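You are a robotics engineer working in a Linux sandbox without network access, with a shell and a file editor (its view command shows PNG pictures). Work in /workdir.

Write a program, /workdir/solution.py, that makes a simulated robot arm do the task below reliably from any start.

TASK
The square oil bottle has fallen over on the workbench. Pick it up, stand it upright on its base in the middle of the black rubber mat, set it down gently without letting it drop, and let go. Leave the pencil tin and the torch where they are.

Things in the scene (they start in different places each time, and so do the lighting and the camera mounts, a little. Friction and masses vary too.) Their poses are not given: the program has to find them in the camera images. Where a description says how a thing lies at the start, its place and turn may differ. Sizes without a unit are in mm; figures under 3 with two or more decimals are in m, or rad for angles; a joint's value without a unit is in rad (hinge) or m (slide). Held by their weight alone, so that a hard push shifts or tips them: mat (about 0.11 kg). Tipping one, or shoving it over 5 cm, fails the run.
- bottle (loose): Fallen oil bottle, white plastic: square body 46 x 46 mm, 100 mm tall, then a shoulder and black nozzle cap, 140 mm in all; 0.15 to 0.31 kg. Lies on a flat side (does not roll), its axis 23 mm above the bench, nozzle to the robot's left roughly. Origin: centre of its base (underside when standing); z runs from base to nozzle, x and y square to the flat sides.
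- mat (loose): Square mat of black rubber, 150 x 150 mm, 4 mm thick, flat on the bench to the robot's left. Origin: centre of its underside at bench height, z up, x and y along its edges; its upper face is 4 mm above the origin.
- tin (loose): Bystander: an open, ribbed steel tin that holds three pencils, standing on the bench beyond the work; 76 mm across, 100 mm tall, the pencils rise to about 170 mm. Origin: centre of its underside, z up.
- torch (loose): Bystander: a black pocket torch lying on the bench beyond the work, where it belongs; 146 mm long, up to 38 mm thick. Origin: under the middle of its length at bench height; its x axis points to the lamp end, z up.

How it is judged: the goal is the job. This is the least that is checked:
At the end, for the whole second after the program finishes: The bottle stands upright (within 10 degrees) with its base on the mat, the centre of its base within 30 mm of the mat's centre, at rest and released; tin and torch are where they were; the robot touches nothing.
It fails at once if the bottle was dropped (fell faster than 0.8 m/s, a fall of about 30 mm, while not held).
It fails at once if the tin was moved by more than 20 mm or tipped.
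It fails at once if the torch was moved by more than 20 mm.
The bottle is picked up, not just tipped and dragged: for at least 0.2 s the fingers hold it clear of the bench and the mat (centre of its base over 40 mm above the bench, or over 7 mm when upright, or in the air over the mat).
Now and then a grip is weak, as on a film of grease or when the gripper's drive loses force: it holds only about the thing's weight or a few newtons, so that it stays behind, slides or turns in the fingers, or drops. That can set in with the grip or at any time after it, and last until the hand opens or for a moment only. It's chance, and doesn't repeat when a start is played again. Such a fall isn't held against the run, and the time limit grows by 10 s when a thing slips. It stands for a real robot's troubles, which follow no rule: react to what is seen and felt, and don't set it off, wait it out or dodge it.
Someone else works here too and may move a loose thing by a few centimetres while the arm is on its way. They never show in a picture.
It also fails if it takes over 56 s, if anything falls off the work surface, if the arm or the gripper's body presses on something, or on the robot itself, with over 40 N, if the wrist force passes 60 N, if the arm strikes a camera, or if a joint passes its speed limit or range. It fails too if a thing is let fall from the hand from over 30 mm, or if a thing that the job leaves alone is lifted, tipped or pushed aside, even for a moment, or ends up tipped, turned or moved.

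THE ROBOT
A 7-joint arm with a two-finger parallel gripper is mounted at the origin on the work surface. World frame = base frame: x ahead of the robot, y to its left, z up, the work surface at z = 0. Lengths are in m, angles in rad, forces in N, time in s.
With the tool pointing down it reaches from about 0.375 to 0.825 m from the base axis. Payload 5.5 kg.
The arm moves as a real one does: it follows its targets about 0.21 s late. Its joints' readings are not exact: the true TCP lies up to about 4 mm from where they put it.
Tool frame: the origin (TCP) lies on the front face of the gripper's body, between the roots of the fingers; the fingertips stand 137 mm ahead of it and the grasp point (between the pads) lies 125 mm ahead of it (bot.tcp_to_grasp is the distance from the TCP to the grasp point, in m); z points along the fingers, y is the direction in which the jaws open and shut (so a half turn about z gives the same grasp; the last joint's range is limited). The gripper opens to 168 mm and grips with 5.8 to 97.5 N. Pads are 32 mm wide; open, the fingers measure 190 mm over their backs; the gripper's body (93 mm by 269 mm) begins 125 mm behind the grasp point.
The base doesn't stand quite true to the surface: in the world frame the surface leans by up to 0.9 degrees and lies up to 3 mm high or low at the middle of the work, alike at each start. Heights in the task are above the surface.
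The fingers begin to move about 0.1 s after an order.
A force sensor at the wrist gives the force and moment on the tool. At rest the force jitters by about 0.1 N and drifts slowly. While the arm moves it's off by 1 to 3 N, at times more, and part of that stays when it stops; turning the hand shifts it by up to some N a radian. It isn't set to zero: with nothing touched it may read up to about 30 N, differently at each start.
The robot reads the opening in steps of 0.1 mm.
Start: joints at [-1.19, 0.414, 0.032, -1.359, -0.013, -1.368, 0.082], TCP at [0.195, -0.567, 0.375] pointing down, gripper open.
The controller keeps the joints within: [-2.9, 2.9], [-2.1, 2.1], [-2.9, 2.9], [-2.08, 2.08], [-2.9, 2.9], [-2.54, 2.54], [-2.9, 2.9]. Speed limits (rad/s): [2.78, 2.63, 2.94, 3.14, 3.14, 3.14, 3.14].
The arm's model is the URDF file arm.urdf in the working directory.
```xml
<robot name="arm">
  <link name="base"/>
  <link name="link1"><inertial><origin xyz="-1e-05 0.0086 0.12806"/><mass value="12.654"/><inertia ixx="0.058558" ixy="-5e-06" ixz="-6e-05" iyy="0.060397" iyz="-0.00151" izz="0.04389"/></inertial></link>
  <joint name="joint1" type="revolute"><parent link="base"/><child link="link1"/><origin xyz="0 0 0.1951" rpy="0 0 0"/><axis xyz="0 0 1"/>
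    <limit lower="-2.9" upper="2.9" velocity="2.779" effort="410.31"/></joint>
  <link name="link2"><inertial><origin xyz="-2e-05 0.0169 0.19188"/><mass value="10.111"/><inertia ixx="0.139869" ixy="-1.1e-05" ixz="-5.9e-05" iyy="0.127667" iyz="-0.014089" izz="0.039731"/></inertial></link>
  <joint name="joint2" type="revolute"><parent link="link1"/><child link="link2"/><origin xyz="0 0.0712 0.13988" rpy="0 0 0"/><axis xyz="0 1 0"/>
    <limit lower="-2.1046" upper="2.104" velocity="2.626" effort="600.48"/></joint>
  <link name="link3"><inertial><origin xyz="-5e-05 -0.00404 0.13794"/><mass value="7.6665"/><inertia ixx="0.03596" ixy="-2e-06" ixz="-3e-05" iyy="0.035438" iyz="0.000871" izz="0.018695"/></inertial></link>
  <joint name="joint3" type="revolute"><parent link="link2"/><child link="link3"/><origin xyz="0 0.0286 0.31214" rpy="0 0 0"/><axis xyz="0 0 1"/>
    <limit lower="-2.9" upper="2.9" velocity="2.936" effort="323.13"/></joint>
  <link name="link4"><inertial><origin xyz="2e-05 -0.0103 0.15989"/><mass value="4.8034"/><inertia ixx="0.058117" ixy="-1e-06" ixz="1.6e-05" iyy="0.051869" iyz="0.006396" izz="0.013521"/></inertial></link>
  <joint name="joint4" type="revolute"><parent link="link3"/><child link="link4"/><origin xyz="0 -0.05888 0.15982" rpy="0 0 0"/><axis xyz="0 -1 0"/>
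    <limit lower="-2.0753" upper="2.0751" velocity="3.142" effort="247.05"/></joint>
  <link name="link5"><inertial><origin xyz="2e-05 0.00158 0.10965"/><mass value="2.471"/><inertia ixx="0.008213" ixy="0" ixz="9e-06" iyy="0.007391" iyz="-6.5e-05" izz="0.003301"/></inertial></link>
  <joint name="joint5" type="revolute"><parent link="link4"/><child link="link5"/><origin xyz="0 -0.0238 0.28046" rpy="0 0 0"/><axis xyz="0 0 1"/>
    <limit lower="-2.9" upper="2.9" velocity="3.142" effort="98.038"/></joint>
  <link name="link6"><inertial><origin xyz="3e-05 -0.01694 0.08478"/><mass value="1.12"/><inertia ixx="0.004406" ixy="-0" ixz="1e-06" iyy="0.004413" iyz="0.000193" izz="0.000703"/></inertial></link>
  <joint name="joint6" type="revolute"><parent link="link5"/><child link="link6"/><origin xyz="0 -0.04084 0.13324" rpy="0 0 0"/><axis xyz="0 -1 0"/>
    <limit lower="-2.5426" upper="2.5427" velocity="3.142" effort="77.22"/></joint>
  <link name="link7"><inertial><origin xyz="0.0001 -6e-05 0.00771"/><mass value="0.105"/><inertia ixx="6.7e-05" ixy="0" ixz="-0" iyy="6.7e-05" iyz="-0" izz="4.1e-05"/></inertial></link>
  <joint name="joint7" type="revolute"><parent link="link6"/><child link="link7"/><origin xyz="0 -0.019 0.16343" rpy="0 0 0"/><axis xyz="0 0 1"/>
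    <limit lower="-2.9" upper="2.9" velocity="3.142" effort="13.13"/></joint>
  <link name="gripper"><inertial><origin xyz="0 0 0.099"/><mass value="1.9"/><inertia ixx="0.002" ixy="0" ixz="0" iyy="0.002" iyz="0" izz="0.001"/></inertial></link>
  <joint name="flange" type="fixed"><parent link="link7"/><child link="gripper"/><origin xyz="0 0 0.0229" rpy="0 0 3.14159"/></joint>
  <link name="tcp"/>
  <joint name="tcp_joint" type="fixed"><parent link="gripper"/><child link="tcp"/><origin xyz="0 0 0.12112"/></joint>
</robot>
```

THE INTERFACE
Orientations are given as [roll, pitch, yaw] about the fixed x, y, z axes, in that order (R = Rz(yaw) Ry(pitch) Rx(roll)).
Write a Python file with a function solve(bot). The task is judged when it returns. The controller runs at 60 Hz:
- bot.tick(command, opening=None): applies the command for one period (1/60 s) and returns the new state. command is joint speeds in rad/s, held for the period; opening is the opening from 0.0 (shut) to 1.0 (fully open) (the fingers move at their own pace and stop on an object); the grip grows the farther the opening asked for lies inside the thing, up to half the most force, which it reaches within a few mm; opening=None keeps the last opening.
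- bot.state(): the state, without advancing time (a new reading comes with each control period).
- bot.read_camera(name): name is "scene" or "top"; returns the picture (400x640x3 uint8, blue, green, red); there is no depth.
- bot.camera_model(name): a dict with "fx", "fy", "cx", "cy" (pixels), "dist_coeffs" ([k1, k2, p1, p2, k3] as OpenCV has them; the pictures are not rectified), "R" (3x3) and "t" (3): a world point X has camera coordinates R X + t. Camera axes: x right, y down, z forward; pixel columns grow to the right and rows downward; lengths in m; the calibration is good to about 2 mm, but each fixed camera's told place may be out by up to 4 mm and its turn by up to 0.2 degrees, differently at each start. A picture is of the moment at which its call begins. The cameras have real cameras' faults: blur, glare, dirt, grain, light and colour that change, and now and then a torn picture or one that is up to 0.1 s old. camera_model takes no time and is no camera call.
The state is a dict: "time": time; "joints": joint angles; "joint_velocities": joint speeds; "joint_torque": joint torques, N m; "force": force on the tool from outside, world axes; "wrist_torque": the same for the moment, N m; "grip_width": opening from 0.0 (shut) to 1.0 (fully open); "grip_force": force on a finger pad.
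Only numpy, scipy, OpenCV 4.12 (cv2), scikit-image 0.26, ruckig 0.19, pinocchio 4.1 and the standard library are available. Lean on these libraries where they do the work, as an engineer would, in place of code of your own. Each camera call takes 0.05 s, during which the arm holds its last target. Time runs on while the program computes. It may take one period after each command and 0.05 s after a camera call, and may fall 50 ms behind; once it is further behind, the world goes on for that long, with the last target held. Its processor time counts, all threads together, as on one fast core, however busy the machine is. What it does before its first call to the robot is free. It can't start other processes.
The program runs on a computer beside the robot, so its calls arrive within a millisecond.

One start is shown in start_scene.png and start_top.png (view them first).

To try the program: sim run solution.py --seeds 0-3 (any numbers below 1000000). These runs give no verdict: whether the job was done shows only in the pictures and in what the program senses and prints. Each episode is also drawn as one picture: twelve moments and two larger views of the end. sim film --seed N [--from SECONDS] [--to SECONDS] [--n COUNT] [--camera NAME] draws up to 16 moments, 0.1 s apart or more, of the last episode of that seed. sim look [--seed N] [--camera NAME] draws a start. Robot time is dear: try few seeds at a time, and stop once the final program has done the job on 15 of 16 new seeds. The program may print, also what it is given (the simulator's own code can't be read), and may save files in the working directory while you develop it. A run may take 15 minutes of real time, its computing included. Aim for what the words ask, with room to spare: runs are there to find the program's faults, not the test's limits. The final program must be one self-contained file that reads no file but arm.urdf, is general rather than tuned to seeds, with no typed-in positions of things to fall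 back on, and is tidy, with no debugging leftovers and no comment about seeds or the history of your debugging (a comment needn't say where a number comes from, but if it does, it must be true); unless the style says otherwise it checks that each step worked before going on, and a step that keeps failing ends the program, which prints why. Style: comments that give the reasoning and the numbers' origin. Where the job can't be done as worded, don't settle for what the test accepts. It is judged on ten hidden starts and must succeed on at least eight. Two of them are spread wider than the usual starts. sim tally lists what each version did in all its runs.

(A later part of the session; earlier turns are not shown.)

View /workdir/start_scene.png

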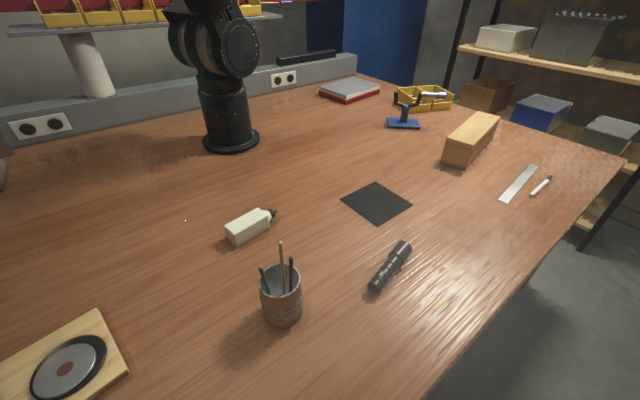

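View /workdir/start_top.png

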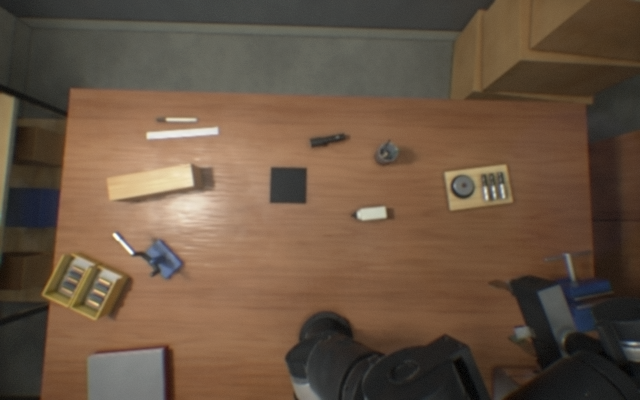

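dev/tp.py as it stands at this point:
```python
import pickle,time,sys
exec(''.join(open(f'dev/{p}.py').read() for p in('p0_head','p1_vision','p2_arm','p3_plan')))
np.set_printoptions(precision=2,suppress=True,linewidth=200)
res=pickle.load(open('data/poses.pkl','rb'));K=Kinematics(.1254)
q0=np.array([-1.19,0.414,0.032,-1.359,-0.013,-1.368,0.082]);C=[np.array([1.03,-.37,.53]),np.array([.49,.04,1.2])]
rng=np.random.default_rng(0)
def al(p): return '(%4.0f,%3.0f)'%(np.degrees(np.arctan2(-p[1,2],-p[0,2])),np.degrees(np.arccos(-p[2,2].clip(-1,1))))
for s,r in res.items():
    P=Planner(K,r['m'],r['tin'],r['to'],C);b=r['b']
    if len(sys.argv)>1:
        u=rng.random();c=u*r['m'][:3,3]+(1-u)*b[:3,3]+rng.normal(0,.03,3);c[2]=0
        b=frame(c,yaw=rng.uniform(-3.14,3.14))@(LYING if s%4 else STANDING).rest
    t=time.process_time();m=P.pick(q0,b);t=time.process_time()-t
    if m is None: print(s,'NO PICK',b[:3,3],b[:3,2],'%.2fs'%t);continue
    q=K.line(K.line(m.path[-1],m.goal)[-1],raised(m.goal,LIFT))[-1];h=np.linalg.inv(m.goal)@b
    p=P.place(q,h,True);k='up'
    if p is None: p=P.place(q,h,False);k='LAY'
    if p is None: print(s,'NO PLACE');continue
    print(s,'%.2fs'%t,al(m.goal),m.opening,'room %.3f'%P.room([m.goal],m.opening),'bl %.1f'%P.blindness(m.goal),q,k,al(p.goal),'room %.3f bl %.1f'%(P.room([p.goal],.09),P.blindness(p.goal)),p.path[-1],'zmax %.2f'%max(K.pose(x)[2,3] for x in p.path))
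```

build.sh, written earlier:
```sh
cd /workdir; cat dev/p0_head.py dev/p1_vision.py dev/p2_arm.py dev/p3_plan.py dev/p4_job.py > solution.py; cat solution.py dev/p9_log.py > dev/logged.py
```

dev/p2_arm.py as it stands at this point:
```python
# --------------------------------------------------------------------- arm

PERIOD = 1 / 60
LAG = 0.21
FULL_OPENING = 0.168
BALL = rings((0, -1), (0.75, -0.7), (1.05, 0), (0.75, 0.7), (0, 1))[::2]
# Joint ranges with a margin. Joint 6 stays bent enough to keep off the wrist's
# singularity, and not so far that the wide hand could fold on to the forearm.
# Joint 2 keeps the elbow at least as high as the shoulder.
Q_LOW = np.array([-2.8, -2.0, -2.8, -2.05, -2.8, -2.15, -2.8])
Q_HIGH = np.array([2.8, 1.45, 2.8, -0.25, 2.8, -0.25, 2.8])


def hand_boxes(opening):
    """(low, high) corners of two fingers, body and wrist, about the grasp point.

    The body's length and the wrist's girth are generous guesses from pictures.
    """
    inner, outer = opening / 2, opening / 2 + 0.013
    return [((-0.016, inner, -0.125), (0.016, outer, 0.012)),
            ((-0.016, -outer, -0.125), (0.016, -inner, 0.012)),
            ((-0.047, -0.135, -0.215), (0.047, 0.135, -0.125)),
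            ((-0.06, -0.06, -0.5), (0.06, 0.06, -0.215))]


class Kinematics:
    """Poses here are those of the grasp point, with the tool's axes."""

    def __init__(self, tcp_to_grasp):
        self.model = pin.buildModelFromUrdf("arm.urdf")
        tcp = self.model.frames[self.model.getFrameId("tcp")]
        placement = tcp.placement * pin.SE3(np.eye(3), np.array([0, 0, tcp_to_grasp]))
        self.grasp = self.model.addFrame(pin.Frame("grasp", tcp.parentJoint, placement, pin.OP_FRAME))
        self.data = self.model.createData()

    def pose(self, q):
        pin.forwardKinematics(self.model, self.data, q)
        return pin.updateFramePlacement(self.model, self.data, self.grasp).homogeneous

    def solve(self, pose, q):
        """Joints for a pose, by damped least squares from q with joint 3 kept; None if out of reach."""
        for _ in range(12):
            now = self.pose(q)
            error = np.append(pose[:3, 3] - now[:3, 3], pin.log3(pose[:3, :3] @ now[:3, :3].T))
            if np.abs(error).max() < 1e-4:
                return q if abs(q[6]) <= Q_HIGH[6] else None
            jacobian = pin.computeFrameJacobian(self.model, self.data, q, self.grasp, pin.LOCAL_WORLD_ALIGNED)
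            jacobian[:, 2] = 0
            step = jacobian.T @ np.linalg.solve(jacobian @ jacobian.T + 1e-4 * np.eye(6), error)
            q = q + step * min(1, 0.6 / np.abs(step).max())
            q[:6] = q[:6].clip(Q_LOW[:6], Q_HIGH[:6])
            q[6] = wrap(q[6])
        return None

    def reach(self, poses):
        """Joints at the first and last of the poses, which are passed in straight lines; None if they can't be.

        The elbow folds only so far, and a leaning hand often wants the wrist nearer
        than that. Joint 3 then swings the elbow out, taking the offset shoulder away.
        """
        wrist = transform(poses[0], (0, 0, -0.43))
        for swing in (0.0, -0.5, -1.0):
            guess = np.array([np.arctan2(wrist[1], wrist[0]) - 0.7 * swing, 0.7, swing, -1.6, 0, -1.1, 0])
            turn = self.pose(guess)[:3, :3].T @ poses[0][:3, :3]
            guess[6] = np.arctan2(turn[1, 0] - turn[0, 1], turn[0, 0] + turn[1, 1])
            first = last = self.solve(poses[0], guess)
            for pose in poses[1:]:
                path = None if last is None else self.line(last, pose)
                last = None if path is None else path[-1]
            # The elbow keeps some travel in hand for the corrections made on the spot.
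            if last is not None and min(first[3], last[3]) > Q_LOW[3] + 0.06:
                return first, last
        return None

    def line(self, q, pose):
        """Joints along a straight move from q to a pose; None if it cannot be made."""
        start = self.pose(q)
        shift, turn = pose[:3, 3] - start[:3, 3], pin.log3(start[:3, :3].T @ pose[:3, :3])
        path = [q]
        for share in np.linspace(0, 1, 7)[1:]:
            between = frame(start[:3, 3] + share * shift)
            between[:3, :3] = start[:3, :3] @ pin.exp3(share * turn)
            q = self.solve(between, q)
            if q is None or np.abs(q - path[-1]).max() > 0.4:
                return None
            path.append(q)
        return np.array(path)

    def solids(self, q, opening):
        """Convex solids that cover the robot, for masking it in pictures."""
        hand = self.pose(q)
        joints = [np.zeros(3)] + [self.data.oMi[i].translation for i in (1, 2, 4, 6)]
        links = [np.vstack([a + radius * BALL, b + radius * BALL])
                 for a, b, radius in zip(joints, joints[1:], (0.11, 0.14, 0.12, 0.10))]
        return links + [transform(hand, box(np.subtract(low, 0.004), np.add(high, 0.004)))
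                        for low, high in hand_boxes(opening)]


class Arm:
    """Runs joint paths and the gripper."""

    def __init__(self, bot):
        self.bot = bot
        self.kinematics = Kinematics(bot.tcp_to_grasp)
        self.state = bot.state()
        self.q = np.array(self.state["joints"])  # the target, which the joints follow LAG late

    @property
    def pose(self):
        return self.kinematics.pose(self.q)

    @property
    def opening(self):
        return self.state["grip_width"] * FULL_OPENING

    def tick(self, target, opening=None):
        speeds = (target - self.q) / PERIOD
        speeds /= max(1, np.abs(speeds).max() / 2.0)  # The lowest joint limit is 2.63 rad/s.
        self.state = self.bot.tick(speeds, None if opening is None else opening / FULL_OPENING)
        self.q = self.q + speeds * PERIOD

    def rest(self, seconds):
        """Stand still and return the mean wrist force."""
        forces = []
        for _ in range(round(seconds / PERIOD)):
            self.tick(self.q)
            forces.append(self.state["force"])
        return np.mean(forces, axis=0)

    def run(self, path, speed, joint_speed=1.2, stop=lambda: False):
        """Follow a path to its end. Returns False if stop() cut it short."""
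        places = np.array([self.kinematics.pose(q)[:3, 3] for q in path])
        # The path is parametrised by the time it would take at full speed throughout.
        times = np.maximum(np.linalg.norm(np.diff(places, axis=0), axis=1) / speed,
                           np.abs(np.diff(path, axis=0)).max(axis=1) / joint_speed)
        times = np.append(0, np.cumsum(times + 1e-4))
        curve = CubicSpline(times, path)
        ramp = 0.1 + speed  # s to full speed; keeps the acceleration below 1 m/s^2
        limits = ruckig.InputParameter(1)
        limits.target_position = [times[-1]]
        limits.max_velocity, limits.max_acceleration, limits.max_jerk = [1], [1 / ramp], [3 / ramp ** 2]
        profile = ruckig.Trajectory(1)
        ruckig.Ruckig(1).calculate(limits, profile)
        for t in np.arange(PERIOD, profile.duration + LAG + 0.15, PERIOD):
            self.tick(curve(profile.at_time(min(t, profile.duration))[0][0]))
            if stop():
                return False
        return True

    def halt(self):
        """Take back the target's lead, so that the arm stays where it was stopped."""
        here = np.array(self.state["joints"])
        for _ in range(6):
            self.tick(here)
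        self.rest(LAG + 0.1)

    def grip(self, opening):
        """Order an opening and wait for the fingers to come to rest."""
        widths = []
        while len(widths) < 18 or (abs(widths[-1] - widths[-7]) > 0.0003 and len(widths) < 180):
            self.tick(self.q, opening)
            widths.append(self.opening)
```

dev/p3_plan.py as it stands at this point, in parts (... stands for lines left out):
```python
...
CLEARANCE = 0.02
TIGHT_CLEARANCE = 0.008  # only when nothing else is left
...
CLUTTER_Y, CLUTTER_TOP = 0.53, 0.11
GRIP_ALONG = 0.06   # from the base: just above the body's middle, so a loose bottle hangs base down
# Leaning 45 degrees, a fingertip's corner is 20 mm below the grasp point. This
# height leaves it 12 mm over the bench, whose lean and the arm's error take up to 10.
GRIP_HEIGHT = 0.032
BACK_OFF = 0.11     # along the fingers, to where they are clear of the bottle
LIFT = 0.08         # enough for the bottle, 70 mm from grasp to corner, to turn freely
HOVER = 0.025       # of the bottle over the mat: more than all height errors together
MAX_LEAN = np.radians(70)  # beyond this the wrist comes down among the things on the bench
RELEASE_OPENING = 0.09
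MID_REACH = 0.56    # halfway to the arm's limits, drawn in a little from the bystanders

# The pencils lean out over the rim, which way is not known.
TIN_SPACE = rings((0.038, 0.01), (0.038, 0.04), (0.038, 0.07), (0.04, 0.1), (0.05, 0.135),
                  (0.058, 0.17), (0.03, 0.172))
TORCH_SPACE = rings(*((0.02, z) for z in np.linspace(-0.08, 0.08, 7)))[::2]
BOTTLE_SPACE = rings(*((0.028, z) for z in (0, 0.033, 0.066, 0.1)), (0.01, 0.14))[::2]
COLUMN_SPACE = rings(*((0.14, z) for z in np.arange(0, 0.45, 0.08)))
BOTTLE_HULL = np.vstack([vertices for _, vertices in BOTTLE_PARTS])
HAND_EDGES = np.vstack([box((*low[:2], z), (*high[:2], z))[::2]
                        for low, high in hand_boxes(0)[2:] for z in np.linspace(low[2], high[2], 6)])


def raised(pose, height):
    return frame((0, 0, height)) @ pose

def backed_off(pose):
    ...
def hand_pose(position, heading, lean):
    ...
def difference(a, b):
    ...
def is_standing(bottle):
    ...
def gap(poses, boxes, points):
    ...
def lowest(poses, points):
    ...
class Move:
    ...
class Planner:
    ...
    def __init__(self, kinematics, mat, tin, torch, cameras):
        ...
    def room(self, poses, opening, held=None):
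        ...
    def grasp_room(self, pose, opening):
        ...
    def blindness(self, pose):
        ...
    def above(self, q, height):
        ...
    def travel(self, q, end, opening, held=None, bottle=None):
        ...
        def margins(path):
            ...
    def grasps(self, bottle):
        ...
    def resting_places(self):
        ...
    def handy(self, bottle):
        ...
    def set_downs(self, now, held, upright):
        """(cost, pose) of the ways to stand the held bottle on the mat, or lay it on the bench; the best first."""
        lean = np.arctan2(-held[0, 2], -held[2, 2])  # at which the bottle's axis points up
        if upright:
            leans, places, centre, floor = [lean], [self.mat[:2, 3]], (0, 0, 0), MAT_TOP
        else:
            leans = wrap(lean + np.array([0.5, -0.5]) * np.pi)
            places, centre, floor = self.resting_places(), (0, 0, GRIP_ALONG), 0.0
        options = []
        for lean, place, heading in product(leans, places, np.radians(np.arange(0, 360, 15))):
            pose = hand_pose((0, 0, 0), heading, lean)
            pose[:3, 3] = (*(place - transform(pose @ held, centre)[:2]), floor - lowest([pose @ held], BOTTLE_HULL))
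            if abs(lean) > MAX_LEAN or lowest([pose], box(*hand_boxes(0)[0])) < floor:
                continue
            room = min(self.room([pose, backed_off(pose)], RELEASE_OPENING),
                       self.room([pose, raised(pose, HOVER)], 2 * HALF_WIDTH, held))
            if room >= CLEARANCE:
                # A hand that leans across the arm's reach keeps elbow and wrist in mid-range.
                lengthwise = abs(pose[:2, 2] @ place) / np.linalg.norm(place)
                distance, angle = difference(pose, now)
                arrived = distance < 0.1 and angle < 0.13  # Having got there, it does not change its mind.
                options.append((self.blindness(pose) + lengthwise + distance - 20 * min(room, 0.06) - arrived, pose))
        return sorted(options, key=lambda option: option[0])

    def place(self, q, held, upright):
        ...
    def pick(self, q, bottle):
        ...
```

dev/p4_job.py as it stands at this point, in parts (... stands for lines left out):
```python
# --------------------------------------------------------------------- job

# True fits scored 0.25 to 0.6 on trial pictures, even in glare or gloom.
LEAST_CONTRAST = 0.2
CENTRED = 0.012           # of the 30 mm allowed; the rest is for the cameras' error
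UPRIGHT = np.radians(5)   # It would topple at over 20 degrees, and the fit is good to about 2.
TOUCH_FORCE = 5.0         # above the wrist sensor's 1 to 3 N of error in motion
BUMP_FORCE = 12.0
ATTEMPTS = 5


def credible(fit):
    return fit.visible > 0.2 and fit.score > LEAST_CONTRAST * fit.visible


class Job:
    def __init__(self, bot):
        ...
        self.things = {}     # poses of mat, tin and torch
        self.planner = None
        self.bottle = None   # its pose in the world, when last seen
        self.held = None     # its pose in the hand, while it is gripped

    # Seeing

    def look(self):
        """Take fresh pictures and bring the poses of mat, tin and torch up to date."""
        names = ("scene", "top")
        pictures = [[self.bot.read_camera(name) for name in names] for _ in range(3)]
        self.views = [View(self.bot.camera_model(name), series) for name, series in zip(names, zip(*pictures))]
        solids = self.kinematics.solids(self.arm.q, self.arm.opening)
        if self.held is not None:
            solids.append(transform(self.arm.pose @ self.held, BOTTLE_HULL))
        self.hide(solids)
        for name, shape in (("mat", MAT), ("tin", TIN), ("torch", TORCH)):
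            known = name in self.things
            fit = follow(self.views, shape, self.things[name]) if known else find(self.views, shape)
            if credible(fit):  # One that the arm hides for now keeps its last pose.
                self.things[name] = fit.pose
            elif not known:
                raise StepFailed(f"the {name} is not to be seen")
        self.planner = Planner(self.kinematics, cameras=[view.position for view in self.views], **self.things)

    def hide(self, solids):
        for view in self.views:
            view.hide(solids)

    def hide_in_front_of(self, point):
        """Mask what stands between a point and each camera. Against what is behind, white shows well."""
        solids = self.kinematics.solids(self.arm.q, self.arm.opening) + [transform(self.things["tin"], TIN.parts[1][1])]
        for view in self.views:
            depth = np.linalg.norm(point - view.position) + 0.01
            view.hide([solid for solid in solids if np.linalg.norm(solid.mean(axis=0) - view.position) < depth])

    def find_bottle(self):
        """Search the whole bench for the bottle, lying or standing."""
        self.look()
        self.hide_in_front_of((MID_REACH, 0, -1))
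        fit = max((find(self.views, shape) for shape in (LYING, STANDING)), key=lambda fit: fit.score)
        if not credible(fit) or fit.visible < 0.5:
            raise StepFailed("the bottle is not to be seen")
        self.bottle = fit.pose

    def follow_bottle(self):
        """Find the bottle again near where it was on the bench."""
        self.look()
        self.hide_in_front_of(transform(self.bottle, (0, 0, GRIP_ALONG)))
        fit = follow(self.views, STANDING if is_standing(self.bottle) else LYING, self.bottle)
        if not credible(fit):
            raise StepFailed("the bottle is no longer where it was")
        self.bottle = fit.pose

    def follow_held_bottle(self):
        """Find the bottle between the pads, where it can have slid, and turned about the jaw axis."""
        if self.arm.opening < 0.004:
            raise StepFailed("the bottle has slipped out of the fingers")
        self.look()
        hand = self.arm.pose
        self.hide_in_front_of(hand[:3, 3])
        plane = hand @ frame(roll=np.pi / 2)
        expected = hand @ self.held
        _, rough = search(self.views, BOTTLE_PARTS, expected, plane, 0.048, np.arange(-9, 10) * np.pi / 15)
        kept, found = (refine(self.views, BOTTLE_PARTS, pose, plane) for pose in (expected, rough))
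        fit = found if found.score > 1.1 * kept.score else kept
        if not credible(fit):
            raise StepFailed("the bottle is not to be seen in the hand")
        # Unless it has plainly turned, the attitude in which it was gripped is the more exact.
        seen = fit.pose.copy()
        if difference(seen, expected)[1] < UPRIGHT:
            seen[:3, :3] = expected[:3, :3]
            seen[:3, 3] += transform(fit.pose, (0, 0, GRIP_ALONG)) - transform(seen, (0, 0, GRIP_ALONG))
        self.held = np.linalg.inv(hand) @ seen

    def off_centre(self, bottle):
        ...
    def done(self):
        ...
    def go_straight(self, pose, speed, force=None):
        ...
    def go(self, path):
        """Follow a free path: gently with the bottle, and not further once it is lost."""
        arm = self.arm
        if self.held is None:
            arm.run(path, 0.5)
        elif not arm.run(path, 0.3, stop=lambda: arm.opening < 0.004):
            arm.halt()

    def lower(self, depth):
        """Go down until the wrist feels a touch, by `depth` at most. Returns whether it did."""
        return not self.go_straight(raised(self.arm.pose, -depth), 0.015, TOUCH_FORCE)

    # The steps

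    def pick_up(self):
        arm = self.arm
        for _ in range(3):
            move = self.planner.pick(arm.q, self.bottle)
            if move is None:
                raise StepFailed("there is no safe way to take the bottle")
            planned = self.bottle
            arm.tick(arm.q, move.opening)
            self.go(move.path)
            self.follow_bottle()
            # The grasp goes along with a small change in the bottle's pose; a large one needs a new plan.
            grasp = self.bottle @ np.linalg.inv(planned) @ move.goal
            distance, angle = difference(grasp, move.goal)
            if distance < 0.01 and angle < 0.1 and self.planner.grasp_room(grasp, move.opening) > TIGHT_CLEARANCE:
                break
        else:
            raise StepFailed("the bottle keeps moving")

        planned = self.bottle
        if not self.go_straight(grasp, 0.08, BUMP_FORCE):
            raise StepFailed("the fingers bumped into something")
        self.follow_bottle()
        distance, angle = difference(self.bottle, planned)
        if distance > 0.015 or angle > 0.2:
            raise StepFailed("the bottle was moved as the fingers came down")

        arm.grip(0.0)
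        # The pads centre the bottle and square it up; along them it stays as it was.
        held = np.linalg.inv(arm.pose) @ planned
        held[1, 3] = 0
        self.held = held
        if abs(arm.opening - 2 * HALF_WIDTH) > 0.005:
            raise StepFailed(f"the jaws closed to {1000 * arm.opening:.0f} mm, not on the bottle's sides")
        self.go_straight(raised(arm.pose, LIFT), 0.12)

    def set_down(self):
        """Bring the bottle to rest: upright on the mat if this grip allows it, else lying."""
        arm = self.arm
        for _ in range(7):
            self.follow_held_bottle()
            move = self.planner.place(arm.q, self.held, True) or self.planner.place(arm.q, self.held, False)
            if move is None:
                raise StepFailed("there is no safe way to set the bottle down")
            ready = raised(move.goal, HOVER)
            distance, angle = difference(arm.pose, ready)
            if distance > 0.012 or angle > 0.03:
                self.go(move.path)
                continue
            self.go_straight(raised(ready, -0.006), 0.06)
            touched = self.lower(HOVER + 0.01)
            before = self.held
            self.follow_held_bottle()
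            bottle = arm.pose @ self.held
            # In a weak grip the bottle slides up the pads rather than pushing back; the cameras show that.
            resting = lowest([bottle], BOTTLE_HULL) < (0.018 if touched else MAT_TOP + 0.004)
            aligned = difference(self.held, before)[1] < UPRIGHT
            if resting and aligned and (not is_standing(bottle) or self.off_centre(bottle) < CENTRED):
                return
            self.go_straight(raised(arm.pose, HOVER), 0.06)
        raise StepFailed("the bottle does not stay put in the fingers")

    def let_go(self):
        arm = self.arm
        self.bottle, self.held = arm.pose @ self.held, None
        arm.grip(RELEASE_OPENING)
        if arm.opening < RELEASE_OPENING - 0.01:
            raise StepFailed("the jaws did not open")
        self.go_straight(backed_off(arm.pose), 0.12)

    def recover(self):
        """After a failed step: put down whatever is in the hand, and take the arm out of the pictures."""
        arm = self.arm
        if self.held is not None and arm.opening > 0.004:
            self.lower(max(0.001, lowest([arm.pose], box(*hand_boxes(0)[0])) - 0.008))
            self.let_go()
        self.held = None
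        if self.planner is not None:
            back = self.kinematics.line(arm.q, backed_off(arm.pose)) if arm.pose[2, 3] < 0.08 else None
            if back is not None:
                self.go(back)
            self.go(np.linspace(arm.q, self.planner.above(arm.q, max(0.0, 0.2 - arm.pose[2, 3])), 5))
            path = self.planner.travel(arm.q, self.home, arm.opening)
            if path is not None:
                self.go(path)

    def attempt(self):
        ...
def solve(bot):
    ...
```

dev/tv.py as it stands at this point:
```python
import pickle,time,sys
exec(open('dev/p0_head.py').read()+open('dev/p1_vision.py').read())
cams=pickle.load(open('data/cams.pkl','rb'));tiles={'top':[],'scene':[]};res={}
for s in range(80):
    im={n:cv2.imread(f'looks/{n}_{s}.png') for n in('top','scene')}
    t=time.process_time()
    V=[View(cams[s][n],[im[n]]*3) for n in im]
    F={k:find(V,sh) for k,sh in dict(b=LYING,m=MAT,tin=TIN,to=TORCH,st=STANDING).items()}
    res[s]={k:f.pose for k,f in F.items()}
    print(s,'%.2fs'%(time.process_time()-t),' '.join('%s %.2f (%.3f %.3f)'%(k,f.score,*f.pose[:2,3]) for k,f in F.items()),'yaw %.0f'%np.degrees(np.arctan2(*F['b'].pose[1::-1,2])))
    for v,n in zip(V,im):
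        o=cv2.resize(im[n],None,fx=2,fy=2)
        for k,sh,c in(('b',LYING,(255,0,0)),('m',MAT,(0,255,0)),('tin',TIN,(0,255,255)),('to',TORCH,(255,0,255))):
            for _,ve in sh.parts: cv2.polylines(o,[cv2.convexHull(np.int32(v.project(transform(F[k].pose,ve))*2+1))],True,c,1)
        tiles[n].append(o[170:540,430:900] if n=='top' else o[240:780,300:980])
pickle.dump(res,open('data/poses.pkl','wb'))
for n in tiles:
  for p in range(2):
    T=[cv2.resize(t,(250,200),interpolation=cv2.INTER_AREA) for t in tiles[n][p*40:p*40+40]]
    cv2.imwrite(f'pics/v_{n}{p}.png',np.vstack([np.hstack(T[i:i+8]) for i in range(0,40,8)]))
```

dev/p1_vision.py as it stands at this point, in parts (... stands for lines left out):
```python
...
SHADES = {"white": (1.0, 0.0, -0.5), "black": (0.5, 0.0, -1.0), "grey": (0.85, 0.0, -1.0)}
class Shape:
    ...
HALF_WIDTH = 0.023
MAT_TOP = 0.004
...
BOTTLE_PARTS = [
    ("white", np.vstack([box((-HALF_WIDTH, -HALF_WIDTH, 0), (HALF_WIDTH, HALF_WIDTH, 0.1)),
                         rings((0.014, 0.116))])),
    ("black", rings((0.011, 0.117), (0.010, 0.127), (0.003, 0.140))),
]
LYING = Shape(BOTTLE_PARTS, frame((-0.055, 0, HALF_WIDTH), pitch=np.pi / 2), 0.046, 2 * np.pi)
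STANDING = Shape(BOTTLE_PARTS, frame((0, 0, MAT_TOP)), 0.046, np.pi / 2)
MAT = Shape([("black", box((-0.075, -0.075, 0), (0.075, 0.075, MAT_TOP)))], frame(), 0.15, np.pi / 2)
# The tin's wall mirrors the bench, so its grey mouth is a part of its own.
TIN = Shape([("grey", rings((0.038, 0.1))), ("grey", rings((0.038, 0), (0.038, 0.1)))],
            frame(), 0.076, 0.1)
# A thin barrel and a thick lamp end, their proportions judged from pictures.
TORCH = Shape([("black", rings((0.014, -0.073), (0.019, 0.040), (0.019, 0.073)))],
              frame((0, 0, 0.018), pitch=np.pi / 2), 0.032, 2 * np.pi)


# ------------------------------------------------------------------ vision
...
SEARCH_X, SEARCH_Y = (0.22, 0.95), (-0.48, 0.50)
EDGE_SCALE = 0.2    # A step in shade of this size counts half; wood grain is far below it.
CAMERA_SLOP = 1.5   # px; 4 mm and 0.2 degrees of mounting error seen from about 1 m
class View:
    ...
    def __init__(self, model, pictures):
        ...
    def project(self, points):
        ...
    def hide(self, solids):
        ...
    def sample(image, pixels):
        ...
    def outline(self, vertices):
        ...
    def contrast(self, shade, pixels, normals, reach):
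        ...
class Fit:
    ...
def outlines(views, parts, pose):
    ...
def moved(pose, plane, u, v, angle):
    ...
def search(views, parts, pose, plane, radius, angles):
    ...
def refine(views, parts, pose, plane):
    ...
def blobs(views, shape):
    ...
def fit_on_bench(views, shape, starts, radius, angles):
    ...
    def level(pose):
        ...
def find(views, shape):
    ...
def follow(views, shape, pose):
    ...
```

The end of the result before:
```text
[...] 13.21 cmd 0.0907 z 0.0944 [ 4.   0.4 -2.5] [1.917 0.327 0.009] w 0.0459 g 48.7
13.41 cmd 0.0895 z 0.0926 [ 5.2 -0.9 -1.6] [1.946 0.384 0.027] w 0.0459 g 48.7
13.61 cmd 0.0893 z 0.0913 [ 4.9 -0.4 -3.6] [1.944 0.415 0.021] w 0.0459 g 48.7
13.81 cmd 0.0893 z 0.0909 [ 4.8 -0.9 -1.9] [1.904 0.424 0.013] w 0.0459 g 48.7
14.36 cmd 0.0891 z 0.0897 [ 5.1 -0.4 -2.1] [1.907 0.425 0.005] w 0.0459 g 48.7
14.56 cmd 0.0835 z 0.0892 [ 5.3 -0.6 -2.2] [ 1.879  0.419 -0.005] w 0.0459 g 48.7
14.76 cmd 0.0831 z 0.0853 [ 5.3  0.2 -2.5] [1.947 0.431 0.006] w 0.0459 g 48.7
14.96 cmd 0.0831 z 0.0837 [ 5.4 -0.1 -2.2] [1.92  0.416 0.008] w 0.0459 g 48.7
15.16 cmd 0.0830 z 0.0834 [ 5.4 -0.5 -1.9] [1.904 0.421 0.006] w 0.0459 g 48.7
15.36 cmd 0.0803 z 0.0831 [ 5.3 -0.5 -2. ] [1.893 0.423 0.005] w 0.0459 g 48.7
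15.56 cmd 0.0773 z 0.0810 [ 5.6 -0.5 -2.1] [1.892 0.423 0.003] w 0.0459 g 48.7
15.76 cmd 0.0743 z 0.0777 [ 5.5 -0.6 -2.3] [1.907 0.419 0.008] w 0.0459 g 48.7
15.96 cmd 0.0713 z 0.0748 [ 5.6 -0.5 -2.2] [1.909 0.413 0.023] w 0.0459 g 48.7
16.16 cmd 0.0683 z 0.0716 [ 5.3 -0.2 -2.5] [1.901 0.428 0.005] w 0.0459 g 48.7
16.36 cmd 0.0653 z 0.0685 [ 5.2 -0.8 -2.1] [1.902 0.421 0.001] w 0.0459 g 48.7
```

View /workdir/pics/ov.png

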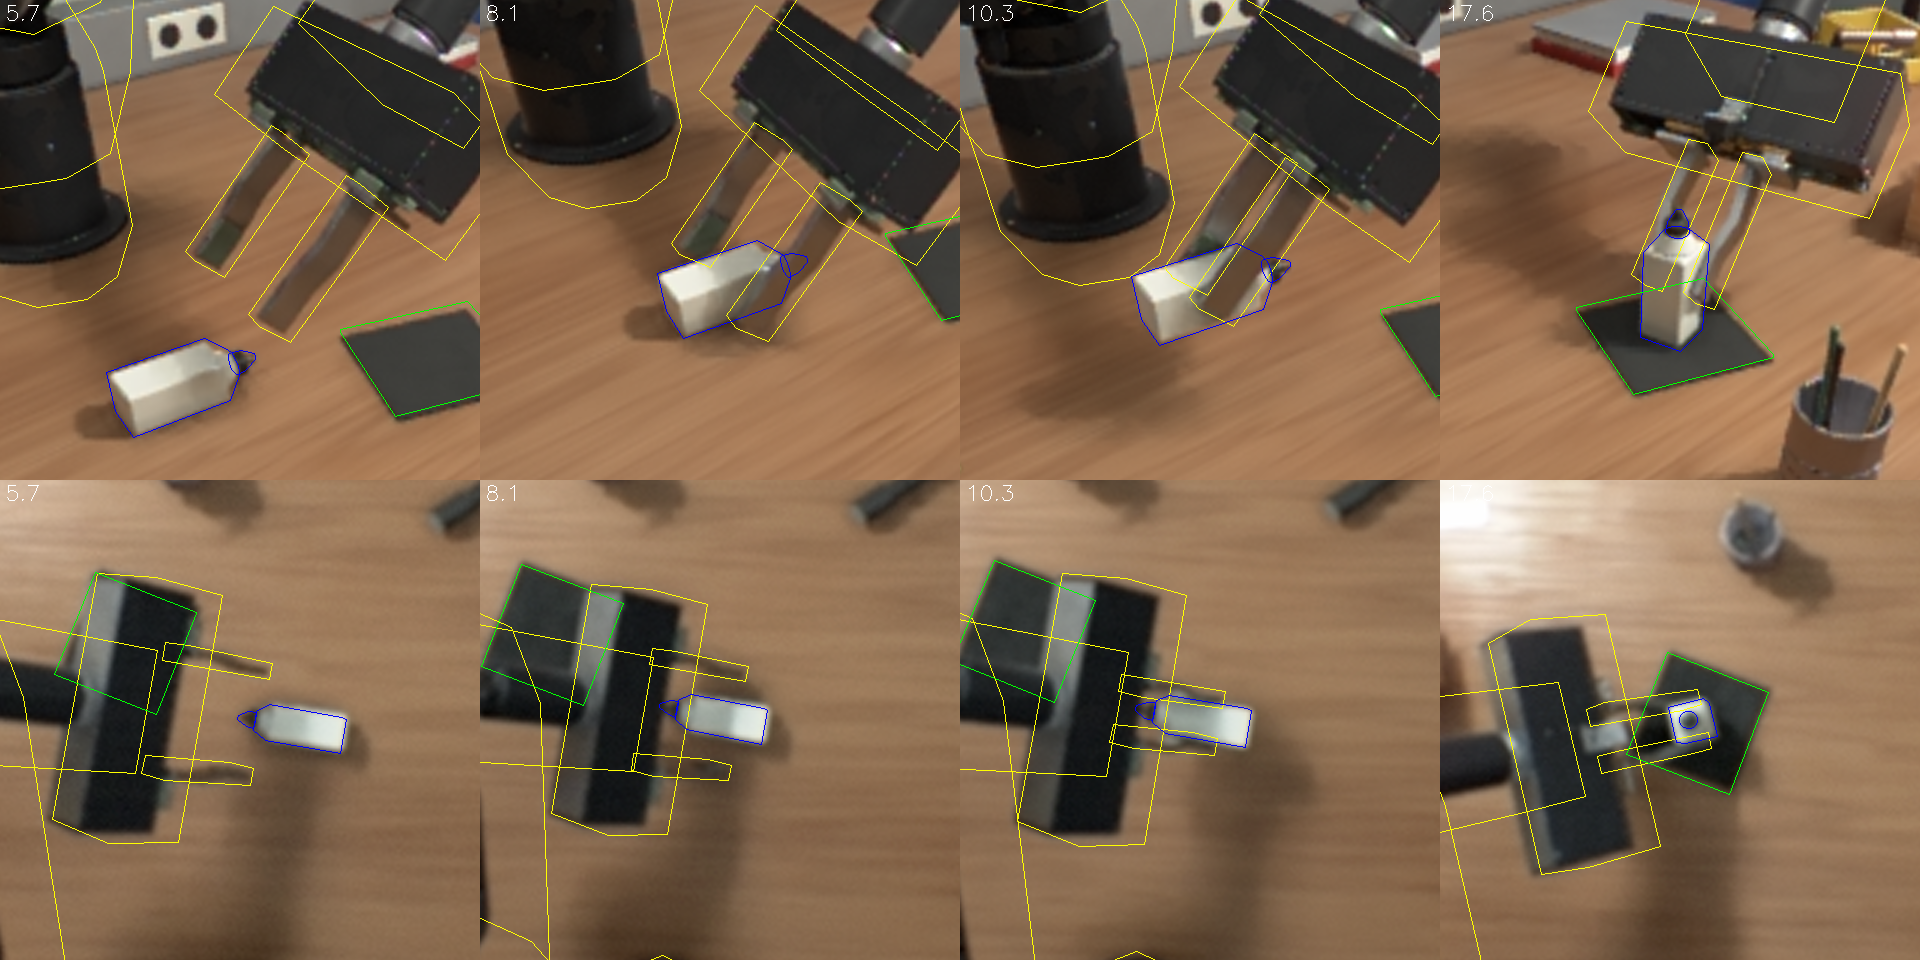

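```bash
cd /workdir; python - <<'E'
s=open('dev/p2_arm.py').read()
s=s.replace("-0.215","-0.24").replace("The body's length and the wrist's girth are generous guesses from pictures.","The body's length and the wrist's girth are judged from pictures.")
s=s.replace("def run(self, path, speed, joint_speed=1.2, stop","def run(self, path, speed, stop")
s=s.replace("np.abs(np.diff(path, axis=0)).max(axis=1) / joint_speed)","np.abs(np.diff(path, axis=0) / JOINT_SPEEDS).max(axis=1))")
s=s.replace("\n\ndef hand_boxes","JOINT_SPEEDS = np.array([1.3, 1.3, 1.3, 1.3, 1.6, 1.6, 1.7])  # about half their limits\n\n\ndef hand_boxes")
s=s.replace("])\n\nJOINT_SPEEDS","])\nJOINT_SPEEDS")
open('dev/p2_arm.py','w').write(s)
s=open('dev/p3_plan.py').read()
s=s.replace("HOVER = 0.025 ","HOVER = 0.022 ")
open('dev/p3_plan.py','w').write(s)

s=open('dev/p4_job.py').read()
a=s.index("    def look(self)");b=s.index("    def follow_bottle")
s=s[:a]+'''    def look(self):
        """Take fresh pictures and bring the poses of mat, tin and torch up to date."""
        names = ("scene", "top")
        pictures = [[self.bot.read_camera(name) for name in names] for _ in range(3)]
        self.views = [View(self.bot.camera_model(name), series) for name, series in zip(names, zip(*pictures))]
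        solids = self.kinematics.solids(self.arm.q, self.arm.opening)
        if self.held is not None:
            solids.append(transform(self.arm.pose @ self.held, BOTTLE_HULL))
        for view in self.views:
            view.hide(solids)
        for name, shape in (("mat", MAT), ("tin", TIN), ("torch", TORCH)):
            known = name in self.things
            fit = follow(self.views, shape, self.things[name]) if known else find(self.views, shape)
            if credible(fit):  # One that the arm hides for now keeps its last pose.
                self.things[name] = fit.pose
            elif not known:
                raise StepFailed(f"the {name} is not to be seen")
        self.planner = Planner(self.kinematics, cameras=[view.position for view in self.views], **self.things)

    def mask_for_bottle(self, near=None):
        """Mask robot and tin. If the bottle is near a known point, not what is behind it: white shows well on that."""
        solids = self.kinematics.solids(self.arm.q, self.arm.opening) + [transform(self.things["tin"], TIN_WALL)]
        for view in self.views:
            depth = np.inf if near is None else np.linalg.norm(near - view.position) + 0.01
            view.hide([solid for solid in solids if np.linalg.norm(solid.mean(axis=0) - view.position) < depth])

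    def find_bottle(self):
        """Search the whole bench for the bottle, lying or standing; from the start pose if the arm is in the way."""
        def best_fit():
            self.look()
            self.mask_for_bottle()
            return max((find(self.views, shape) for shape in (LYING, STANDING)), key=lambda fit: fit.score)

        fit = best_fit()
        if fit.score < SURE_SCORE and not np.allclose(self.arm.q, self.home, atol=0.01):
            path = self.planner.travel(self.arm.q, self.home, self.arm.opening)
            if path is not None:
                self.go(path)
                fit = best_fit()
        if not credible(fit):
            raise StepFailed("the bottle is not to be seen")
        self.bottle = fit.pose

'''+s[b:]
s=s.replace("self.hide_in_front_of(","self.mask_for_bottle(")
s=s.replace("LEAST_CONTRAST = 0.2\n","LEAST_CONTRAST = 0.2\nSURE_SCORE = 0.33         # A bottle fitted in the wrong attitude or on another thing reached 0.29.\n")
s=s.replace("ATTEMPTS = 5\n","""# Contact is stiff: meeting the mat at 15 mm/s gave 31 N before the arm stood.
PROBE_SPEED = 0.015       # where a touch is possible
TOUCH_SPEED = 0.006       # where it is expected
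EMPTY = 0.004             # Jaws closer than this hold nothing, not even the nozzle.
ATTEMPTS = 6
""").replace("arm.opening < 0.004","arm.opening < EMPTY").replace("arm.opening > 0.004","arm.opening > EMPTY")
s=s.replace('''    def lower(self, depth):
        """Go down until the wrist feels a touch, by `depth` at most. Returns whether it did."""
        return not self.go_straight(raised(self.arm.pose, -depth), 0.015, TOUCH_FORCE)
''','''    def lower(self, depth, speed):
        """Go down until the wrist feels a touch, by `depth` at most. Returns whether it did."""
        return not self.go_straight(raised(self.arm.pose, -depth), speed, TOUCH_FORCE)
''')
s=s.replace('''            self.go_straight(raised(ready, -0.006), 0.06)
            touched = self.lower(HOVER + 0.01)
''','''            touched = (not self.go_straight(raised(move.goal, 0.008), PROBE_SPEED, TOUCH_FORCE)
                       or self.lower(0.02, TOUCH_SPEED))
''')
s=s.replace("distance > 0.012 or angle > 0.03","distance > 0.008 or angle > 0.03")
s=s.replace('''        # The pads centre the bottle and square it up; along them it stays as it was.
        held = np.linalg.inv(arm.pose) @ planned
        held[1, 3] = 0
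        self.held = held
''','''        self.held = np.linalg.inv(grasp) @ planned
''')
a=s.index("    def recover(self)")
s=s[:a]+'''    def get_clear(self):
        """After a failed step: put down whatever is in the hand, and rise above a standing bottle."""
        arm = self.arm
        if self.held is not None and arm.opening > EMPTY:
            self.lower(max(0.001, lowest([arm.pose], FINGER) - 0.008), PROBE_SPEED)
            self.let_go()
        self.held = None
        if arm.pose[2, 3] < 0.08:
            self.go_straight(backed_off(arm.pose), 0.12)
        if arm.pose[2, 3] < 0.18:
            self.go(np.linspace(arm.q, self.planner.above(arm.q, 0.18 - arm.pose[2, 3]), 5))

    def run(self):
        """Work until the bottle is seen standing on the mat's middle, or the attempts are used up."""
        lost_track = True
        for _ in range(ATTEMPTS):
            try:
                if lost_track:
                    self.get_clear()
                    self.find_bottle()
                    lost_track = False
                if not self.done():
                    self.pick_up()
                    self.set_down()
                    self.let_go()
                    self.follow_bottle()
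                if self.done():
                    print(f"Done: the bottle stands {1000 * self.off_centre(self.bottle):.0f} mm from the mat's centre.")
                    return
            except StepFailed as failure:
                print(f"At {self.arm.state['time']:.1f} s: {failure}.")
                lost_track = True
        print(f"Giving up: after {ATTEMPTS} attempts the bottle does not stand on the mat's middle.")


def solve(bot):
    Job(bot).run()
'''
open('dev/p4_job.py','w').write(s)
s=open('dev/p1_vision.py').read()
s=s.replace('''TIN = Shape([("grey", rings((0.038, 0.1))), ("grey", rings((0.038, 0), (0.038, 0.1)))],
            frame(), 0.076, 0.1)''','''TIN = Shape([("grey", rings((0.038, 0.1))), ("grey", TIN_WALL)], frame(), 0.076, 0.1)''').replace("# The tin's wall mirrors","TIN_WALL = rings((0.038, 0), (0.038, 0.1))\n# The tin's wall mirrors")
open('dev/p1_vision.py','w').write(s)
s=open('dev/p3_plan.py').read()
s=s.replace("box(*hand_boxes(0)[0])","FINGER").replace("HAND_EDGES = ","FINGER = box(*hand_boxes(0)[0])\nHAND_EDGES = ",1)
open('dev/p3_plan.py','w').write(s)
E
sh dev/build.sh; OMP_NUM_THREADS=1 python dev/tp.py | grep -E "NO|LAY"; sim run dev/logged.py --seeds 9,11,27,65
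```

```text
27 0.09s (-114, 25) 0.12 room 0.069 bl 0.7 [-0.62  0.73  0.   -1.23  0.44 -1.3   1.22] LAY (-105, 25) room 0.099 bl 0.7 [-0.73  0.69  0.   -1.48  0.42 -1.21  0.91] zmax 0.11
41 0.14s ( 126, 10) 0.12 room 0.137 bl 1.0 [ 0.51  0.36 -0.5  -1.95  0.03 -0.78  0.97] LAY (  90, 10) room 0.120 bl 1.0 [ 0.21  0.54  0.   -1.74 -0.22 -0.91  1.92] zmax 0.11
50 0.14s ( 124, 10) 0.12 room 0.137 bl 1.0 [ 0.41  0.39 -0.5  -1.91  0.06 -0.78  0.88] LAY (-135, 10) room 0.084 bl 0.9 [-0.56  0.5   0.   -1.74  0.22 -0.87 -1.48] zmax 0.11
51 0.11s (-131, 40) 0.085 room 0.043 bl 0.0 [-0.78  0.59  0.   -1.63  0.79 -1.12  1.08] LAY (  90, 40) room 0.026 bl 0.7 [ 0.45  0.77 -0.5  -1.96 -0.64 -0.63 -0.96] zmax 0.17
seed 9: stopped at 56.00 s: out of time (56.0 s, 4.49 s of it while the program computed)
  peaks (forces smoothed over 0.04 s; joint_speed as a share of its limit): {'wrist_N': 3.63, 'joint_speed': 0.47}; upsets: ['bottle was moved 22 mm at 2.6 s']
  printed:
    Traceback (most recent call last):
      File "/workdir/dev/logged.py", line 915, in solve
        try: _solve(bot)
             ~~~~~~^^^^^
      File "/workdir/dev/logged.py", line 887, in solve
        Job(bot).run()
        ~~~~~~~~~~~~^^
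      File "/workdir/dev/logged.py", line 870, in run
        self.find_bottle()
        ~~~~~~~~~~~~~~~~^^
      File "/workdir/dev/logged.py", line 895, in g
        r=f(self,*a,**k); show(self,a,r); return r
      File "/workdir/dev/logged.py", line 713, in find_bottle
        self.go(path)
        ~~~~~~~^^^^^^
      File "/workdir/dev/logged.py", line 775, in go
        arm.run(path, 0.5)
        ~~~~~~~^^^^^^^^^^^
      File "/workdir/dev/logged.py", line 411, in run
        self.tick(curve(profile.at_time(min(t, profile.duration))[0][0]))
        ~~~~~~~~~^^^^^^^^^^^^^^^^^^^^^^^^^^^^^^^^^^^^^^^^^^^^^^^^^^^^^^^^
      File "/workdir/dev/logged.py", line 895, in g
        r=f(self,*a,**k); show(self,a,r); return r
      File "/workdir/dev/logged.py", line 385, in tick
        self.state = self.bot.tick(speeds, None if opening is None else opening / FULL_OPENING)
                     ~~~~~~~~~~~~~^^^^^^^^^^^^^^^^^^^^^^^^^^^^^^^^^^^^^^^^^^^^^^^^^^^^^^^^^^^^^
    Over: ended
    
    During handling of the above exception, another exception occurred:
    
    Traceback (most recent call last):
      File "/workdir/dev/logged.py", line 917, in solve
        n='data/r_%d.pkl'%(_t.time()*1000);print(n);pickle.dump(LOG,open(n,'wb'))
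                                                    ~~~~~~~~~~~^^^^^^^^^^^^^^^^^^
    OSError: [Errno 27] File too large
    0.6 find_bottle [ 0.547 -0.004  0.023] [ 0.792 -0.611  0.   ] mat [0.581 0.355] 0.53/1.00 0.28/1.00 0.44/1.00 0.40/1.00
    4.0 follow_bottle [ 0.526 -0.015  0.023] [ 0.792 -0.611  0.   ] mat [0.581 0.354] 0.51/1.00 0.24/1.00 0.43/1.00 0.38/0.87
    7.0 follow_bottle [0.499 0.025 0.023] [ 0.673 -0.74   0.   ] mat [0.581 0.353] 0.51/0.83 0.24/0.99 0.43/0.72 0.42/0.31
    8.5 follow_bottle [ 0.472 -0.025  0.023] [ 0.971 -0.24   0.   ] mat [0.58  0.355] 0.51/1.00 0.23/1.00 0.43/0.72 0.27/0.40
    At 8.1 s: the bottle keeps moving.
    13.3 find_bottle [ 0.526 -0.015  0.023] [ 0.792 -0.61   0.   ] mat [0.581 0.354] 0.52/1.00 0.25/1.00 0.44/0.72 0.53/1.00 0.28/1.00 0.46/1.00 0.42/1.00
    16.4 follow_bottle [0.499 0.025 0.023] [ 0.67  -0.742  0.   ] mat [0.581 0.353] 0.49/0.83 0.20/1.00 0.42/0.72 0.41/0.31
    17.9 follow_bottle [ 0.474 -0.021  0.023] [ 0.965 -0.261  0.   ] mat [0.58  0.355] 0.50/1.00 0.23/1.00 0.44/0.72 0.29/0.38
    19.8 follow_bottle [ 0.525 -0.015  0.023] [ 0.793 -0.609  0.   ] mat [0.581 0.354] 0.51/1.00 0.20/0.89 0.45/0.82 0.36/0.60
    At 19.5 s: the bottle keeps moving.
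    24.5 find_bottle [ 0.527 -0.015  0.023] [ 0.792 -0.61   0.   ] mat [0.581 0.354] 0.52/1.00 0.20/0.86 0.44/0.80 0.53/1.00 0.27/1.00 0.46/1.00 0.42/1.00
    27.5 follow_bottle [0.5   0.025 0.023] [ 0.665 -0.747  0.   ] mat [0.581 0.351] 0.50/0.83 0.20/1.00 0.44/0.72 0.41/0.31
    29.0 follow_bottle [ 0.469 -0.032  0.023] [ 0.986 -0.17   0.   ] mat [0.58  0.355] 0.51/1.00 0.23/1.00 0.44/0.72 0.24/0.38
    31.1 follow_bottle [ 0.525 -0.015  0.023] [ 0.794 -0.608  0.   ] mat [0.581 0.354] 0.52/1.00 0.22/0.81 0.44/0.83 0.35/0.60
    At 30.8 s: the bottle keeps moving.
    35.8 find_bottle [ 0.526 -0.014  0.023] [ 0.791 -0.612  0.   ] mat [0.581 0.354] 0.52/1.00 0.22/0.78 0.44/0.81 0.53/1.00 0.28/1.00 0.46/1.00 0.42/1.00
    38.8 follow_bottle [0.501 0.026 0.023] [ 0.655 -0.756  0.   ] mat [0.581 0.351] 0.50/0.83 0.23/1.00 0.44/0.72 0.40/0.32
    40.3 follow_bottle [ 0.476 -0.007  0.023] [ 0.937 -0.35   0.   ] mat [0.58  0.355] 0.50/1.00 0.24/1.00 0.44/0.72 0.24/0.43
    42.7 follow_bottle [ 0.526 -0.016  0.023] [ 0.793 -0.609  0.   ] mat [0.581 0.354] 0.52/1.00 0.22/0.86 0.43/0.83 0.34/0.60
    At 42.4 s: the bottle keeps moving.
    47.4 find_bottle [ 0.526 -0.015  0.023] [ 0.792 -0.61   0.   ] mat [0.581 0.354] 0.52/1.00 0.21/0.83 0.45/0.80 0.53/1.00 0.27/1.00 0.46/1.00 0.42/1.00
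    50.4 follow_bottle [0.501 0.026 0.023] [ 0.657 -0.754  0.   ] mat [0.581 0.351] 0.50/0.83 0.23/0.98 0.44/0.72 0.41/0.32
    51.9 follow_bottle [ 0.476 -0.01   0.023] [ 0.928 -0.374  0.   ] mat [0.58  0.355] 0.51/1.00 0.24/1.00 0.43/0.72 0.23/0.43
    54.3 follow_bottle [ 0.526 -0.016  0.023] [ 0.795 -0.607  0.   ] mat [0.58  0.354] 0.52/1.00 0.22/0.89 0.43/0.81 0.34/0.60
    At 53.9 s: the bottle keeps moving.
    data/r_1799226424885.pkl
seed 11: ran (20.77 s, 0.88 s of it while the program computed)
  peaks (forces smoothed over 0.04 s; joint_speed as a share of its limit): {'wrist_N': 18.64, 'joint_speed': 0.54}
  printed:
    0.6 find_bottle [ 0.58  -0.252  0.023] [0.445 0.896 0.   ] mat [0.495 0.217] 0.52/1.00 0.31/1.00 0.47/1.00 0.45/0.89
    4.2 follow_bottle [ 0.58  -0.252  0.023] [0.443 0.896 0.   ] mat [0.495 0.217] 0.13/0.12 0.31/1.00 0.55/0.23 0.44/0.86
    6.6 follow_bottle [ 0.58  -0.251  0.023] [0.469 0.883 0.   ] mat [0.495 0.217] 0.15/0.08 0.30/0.86 0.55/0.50 0.44/0.55
    7.0 grip 0.0459 48.6
    8.7 held [ 0.029 -0.     0.053] ang -35.0 seen -36.7 base [ 0.58  -0.251  0.105] mat [0.495 0.217] 0.03/0.14 0.34/1.00 0.54/0.52 0.34/0.48 grip 48.6
    11.9 held [ 0.032 -0.     0.051] ang -35.0 seen -36.8 base [0.493 0.22  0.025] mat [0.495 0.217] 0.54/0.82 0.35/1.00 0.48/1.00 0.40/0.73 grip 48.6
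    16.6 lower True base z -0.0015
    16.9 held [ 0.032 -0.     0.053] ang -35.0 seen -35.8 base [ 0.496  0.217 -0.002] mat [0.496 0.217] 0.54/0.79 0.36/1.00 0.49/1.00 0.39/0.73 grip 48.6
    17.5 grip 0.0899 0.0
    19.4 follow_bottle [ 0.488  0.216 -0.002] [-0.001 -0.001  1.   ] mat [0.496 0.217] 0.51/0.99 0.36/1.00 0.49/1.00 0.44/1.00
    Done: the bottle stands 8 mm from the mat's centre.
    data/r_1799226382203.pkl
seed 27: ran (36.53 s, 1.64 s of it while the program computed)
  peaks (forces smoothed over 0.04 s; joint_speed as a share of its limit): {'wrist_N': 15.14, 'joint_speed': 0.54}; upsets: ['bottle was moved 32 mm at 1.8 s']
  printed:
    0.6 find_bottle [ 0.593 -0.312  0.023] [0.393 0.919 0.   ] mat [0.656 0.261] 0.59/1.00 0.45/1.00 0.52/1.00 0.62/1.00
    3.3 follow_bottle [ 0.566 -0.295  0.023] [0.401 0.916 0.   ] mat [0.656 0.262] 0.59/1.00 0.45/1.00 0.54/1.00 0.61/0.91
    4.8 follow_bottle [ 0.566 -0.295  0.023] [0.4   0.916 0.   ] mat [0.657 0.262] 0.59/1.00 0.45/1.00 0.54/1.00 0.62/0.93
    7.2 follow_bottle [ 0.57  -0.298  0.023] [0.379 0.925 0.   ] mat [0.657 0.262] 0.59/1.00 0.45/1.00 0.54/1.00 0.59/0.66
    7.8 grip 0.0459 48.7
    9.5 held [ 0.058 -0.    -0.019] ang -115.0 seen -116.0 base [ 0.566 -0.295  0.105] mat [0.657 0.262] 0.59/1.00 0.45/1.00 0.54/1.00 0.59/0.57 grip 48.7
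    11.3 held [ 0.057 -0.    -0.019] ang -115.0 seen -116.0 base [ 0.476 -0.326  0.045] mat [0.657 0.262] 0.59/1.00 0.45/1.00 0.54/1.00 0.59/0.58 grip 48.7
    14.6 lower True base z 0.0260
    14.9 held [ 0.057 -0.    -0.02 ] ang -115.0 seen -116.8 base [ 0.476 -0.327  0.027] mat [0.657 0.262] 0.59/1.00 0.44/1.00 0.54/1.00 0.59/0.56 grip 48.6
    15.5 grip 0.0899 0.0
    17.4 follow_bottle [ 0.474 -0.326  0.027] [ 0.258  0.966 -0.   ] mat [0.657 0.262] 0.59/1.00 0.45/1.00 0.54/1.00 0.63/0.98
    20.0 follow_bottle [ 0.475 -0.326  0.027] [ 0.252  0.968 -0.   ] mat [0.655 0.26 ] 0.61/0.72 0.45/0.96 0.55/0.94 0.65/0.92
    22.4 follow_bottle [ 0.477 -0.326  0.027] [ 0.284  0.959 -0.   ] mat [0.656 0.26 ] 0.59/1.00 0.45/1.00 0.54/1.00 0.69/0.49
    23.0 grip 0.0459 48.7
    24.7 held [0.037 0.    0.047] ang -45.0 seen -45.0 base [ 0.475 -0.326  0.105] mat [0.656 0.26 ] 0.58/1.00 0.45/0.97 0.54/1.00 0.66/0.53 grip 31.0
    28.1 held [0.04  0.    0.047] ang -45.0 seen -44.9 base [0.655 0.262 0.024] mat [0.658 0.262] 0.59/0.85 0.44/1.00 0.54/1.00 0.55/0.70 grip 31.0
    32.3 lower True base z 0.0014
    32.7 held [0.038 0.    0.048] ang -45.0 seen -45.5 base [0.659 0.26  0.002] mat [0.657 0.262] 0.59/0.82 0.45/1.00 0.54/1.00 0.54/0.69 grip 31.0
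    33.2 grip 0.0899 0.0
    35.1 follow_bottle [0.659 0.262 0.002] [-0.001 -0.     1.   ] mat [0.658 0.261] 0.54/0.98 0.45/1.00 0.54/1.00 0.58/1.00
    Done: the bottle stands 1 mm from the mat's centre.
    data/r_1799226397262.pkl
seed 65: ran (10.34 s, 1.48 s of it while the program computed)
  peaks (forces smoothed over 0.04 s; joint_speed as a share of its limit): {'wrist_N': 2.02, 'joint_speed': 0.54}; upsets: ['bottle was moved 23 mm at 2.0 s']
  printed:
    0.7 find_bottle [ 0.577 -0.255  0.023] [0.285 0.958 0.   ] mat [0.577 0.201] 0.58/1.00 0.44/1.00 0.39/1.00 0.55/1.00
    3.5 follow_bottle [ 0.591 -0.237  0.023] [0.294 0.956 0.   ] mat [0.577 0.196] 0.61/0.24 0.42/0.65 0.52/0.98 0.60/0.85
    At 3.1 s: there is no safe way to take the bottle.
    5.1 find_bottle [ 0.591 -0.237  0.023] [0.298 0.955 0.   ] mat [0.574 0.203] 0.60/0.42 0.42/0.65 0.52/0.95 0.58/0.82
    At 4.6 s: there is no safe way to take the bottle.
    6.1 find_bottle [ 0.591 -0.237  0.023] [0.299 0.954 0.   ] mat [0.574 0.203] 0.60/0.42 0.42/0.65 0.52/0.95 0.58/0.82
    At 5.6 s: there is no safe way to take the bottle.
    7.1 find_bottle [ 0.591 -0.237  0.023] [0.298 0.955 0.   ] mat [0.574 0.203] 0.60/0.42 0.42/0.65 0.52/0.95 0.58/0.82
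    At 6.6 s: there is no safe way to take the bottle.
    8.1 find_bottle [ 0.591 -0.237  0.023] [0.3   0.954 0.   ] mat [0.574 0.203] 0.60/0.42 0.42/0.65 0.52/0.95 0.58/0.82
    At 7.6 s: there is no safe way to take the bottle.
    9.0 find_bottle [ 0.591 -0.237  0.023] [0.3   0.954 0.   ] mat [0.574 0.203] 0.60/0.42 0.42/0.65 0.52/0.95 0.58/0.82
    At 8.5 s: there is no safe way to take the bottle.
    Giving up: after 6 attempts the bottle does not stand on the mat's middle.
    data/r_1799226376323.pkl
seed 9 drawn, picture: /workdir/pics/film_9_9.png
seed 11 drawn, picture: /workdir/pics/film_9_11.png
seed 27 drawn, picture: /workdir/pics/film_9_27.png
seed 65 drawn, picture: /workdir/pics/film_9_65.png
4 run
```

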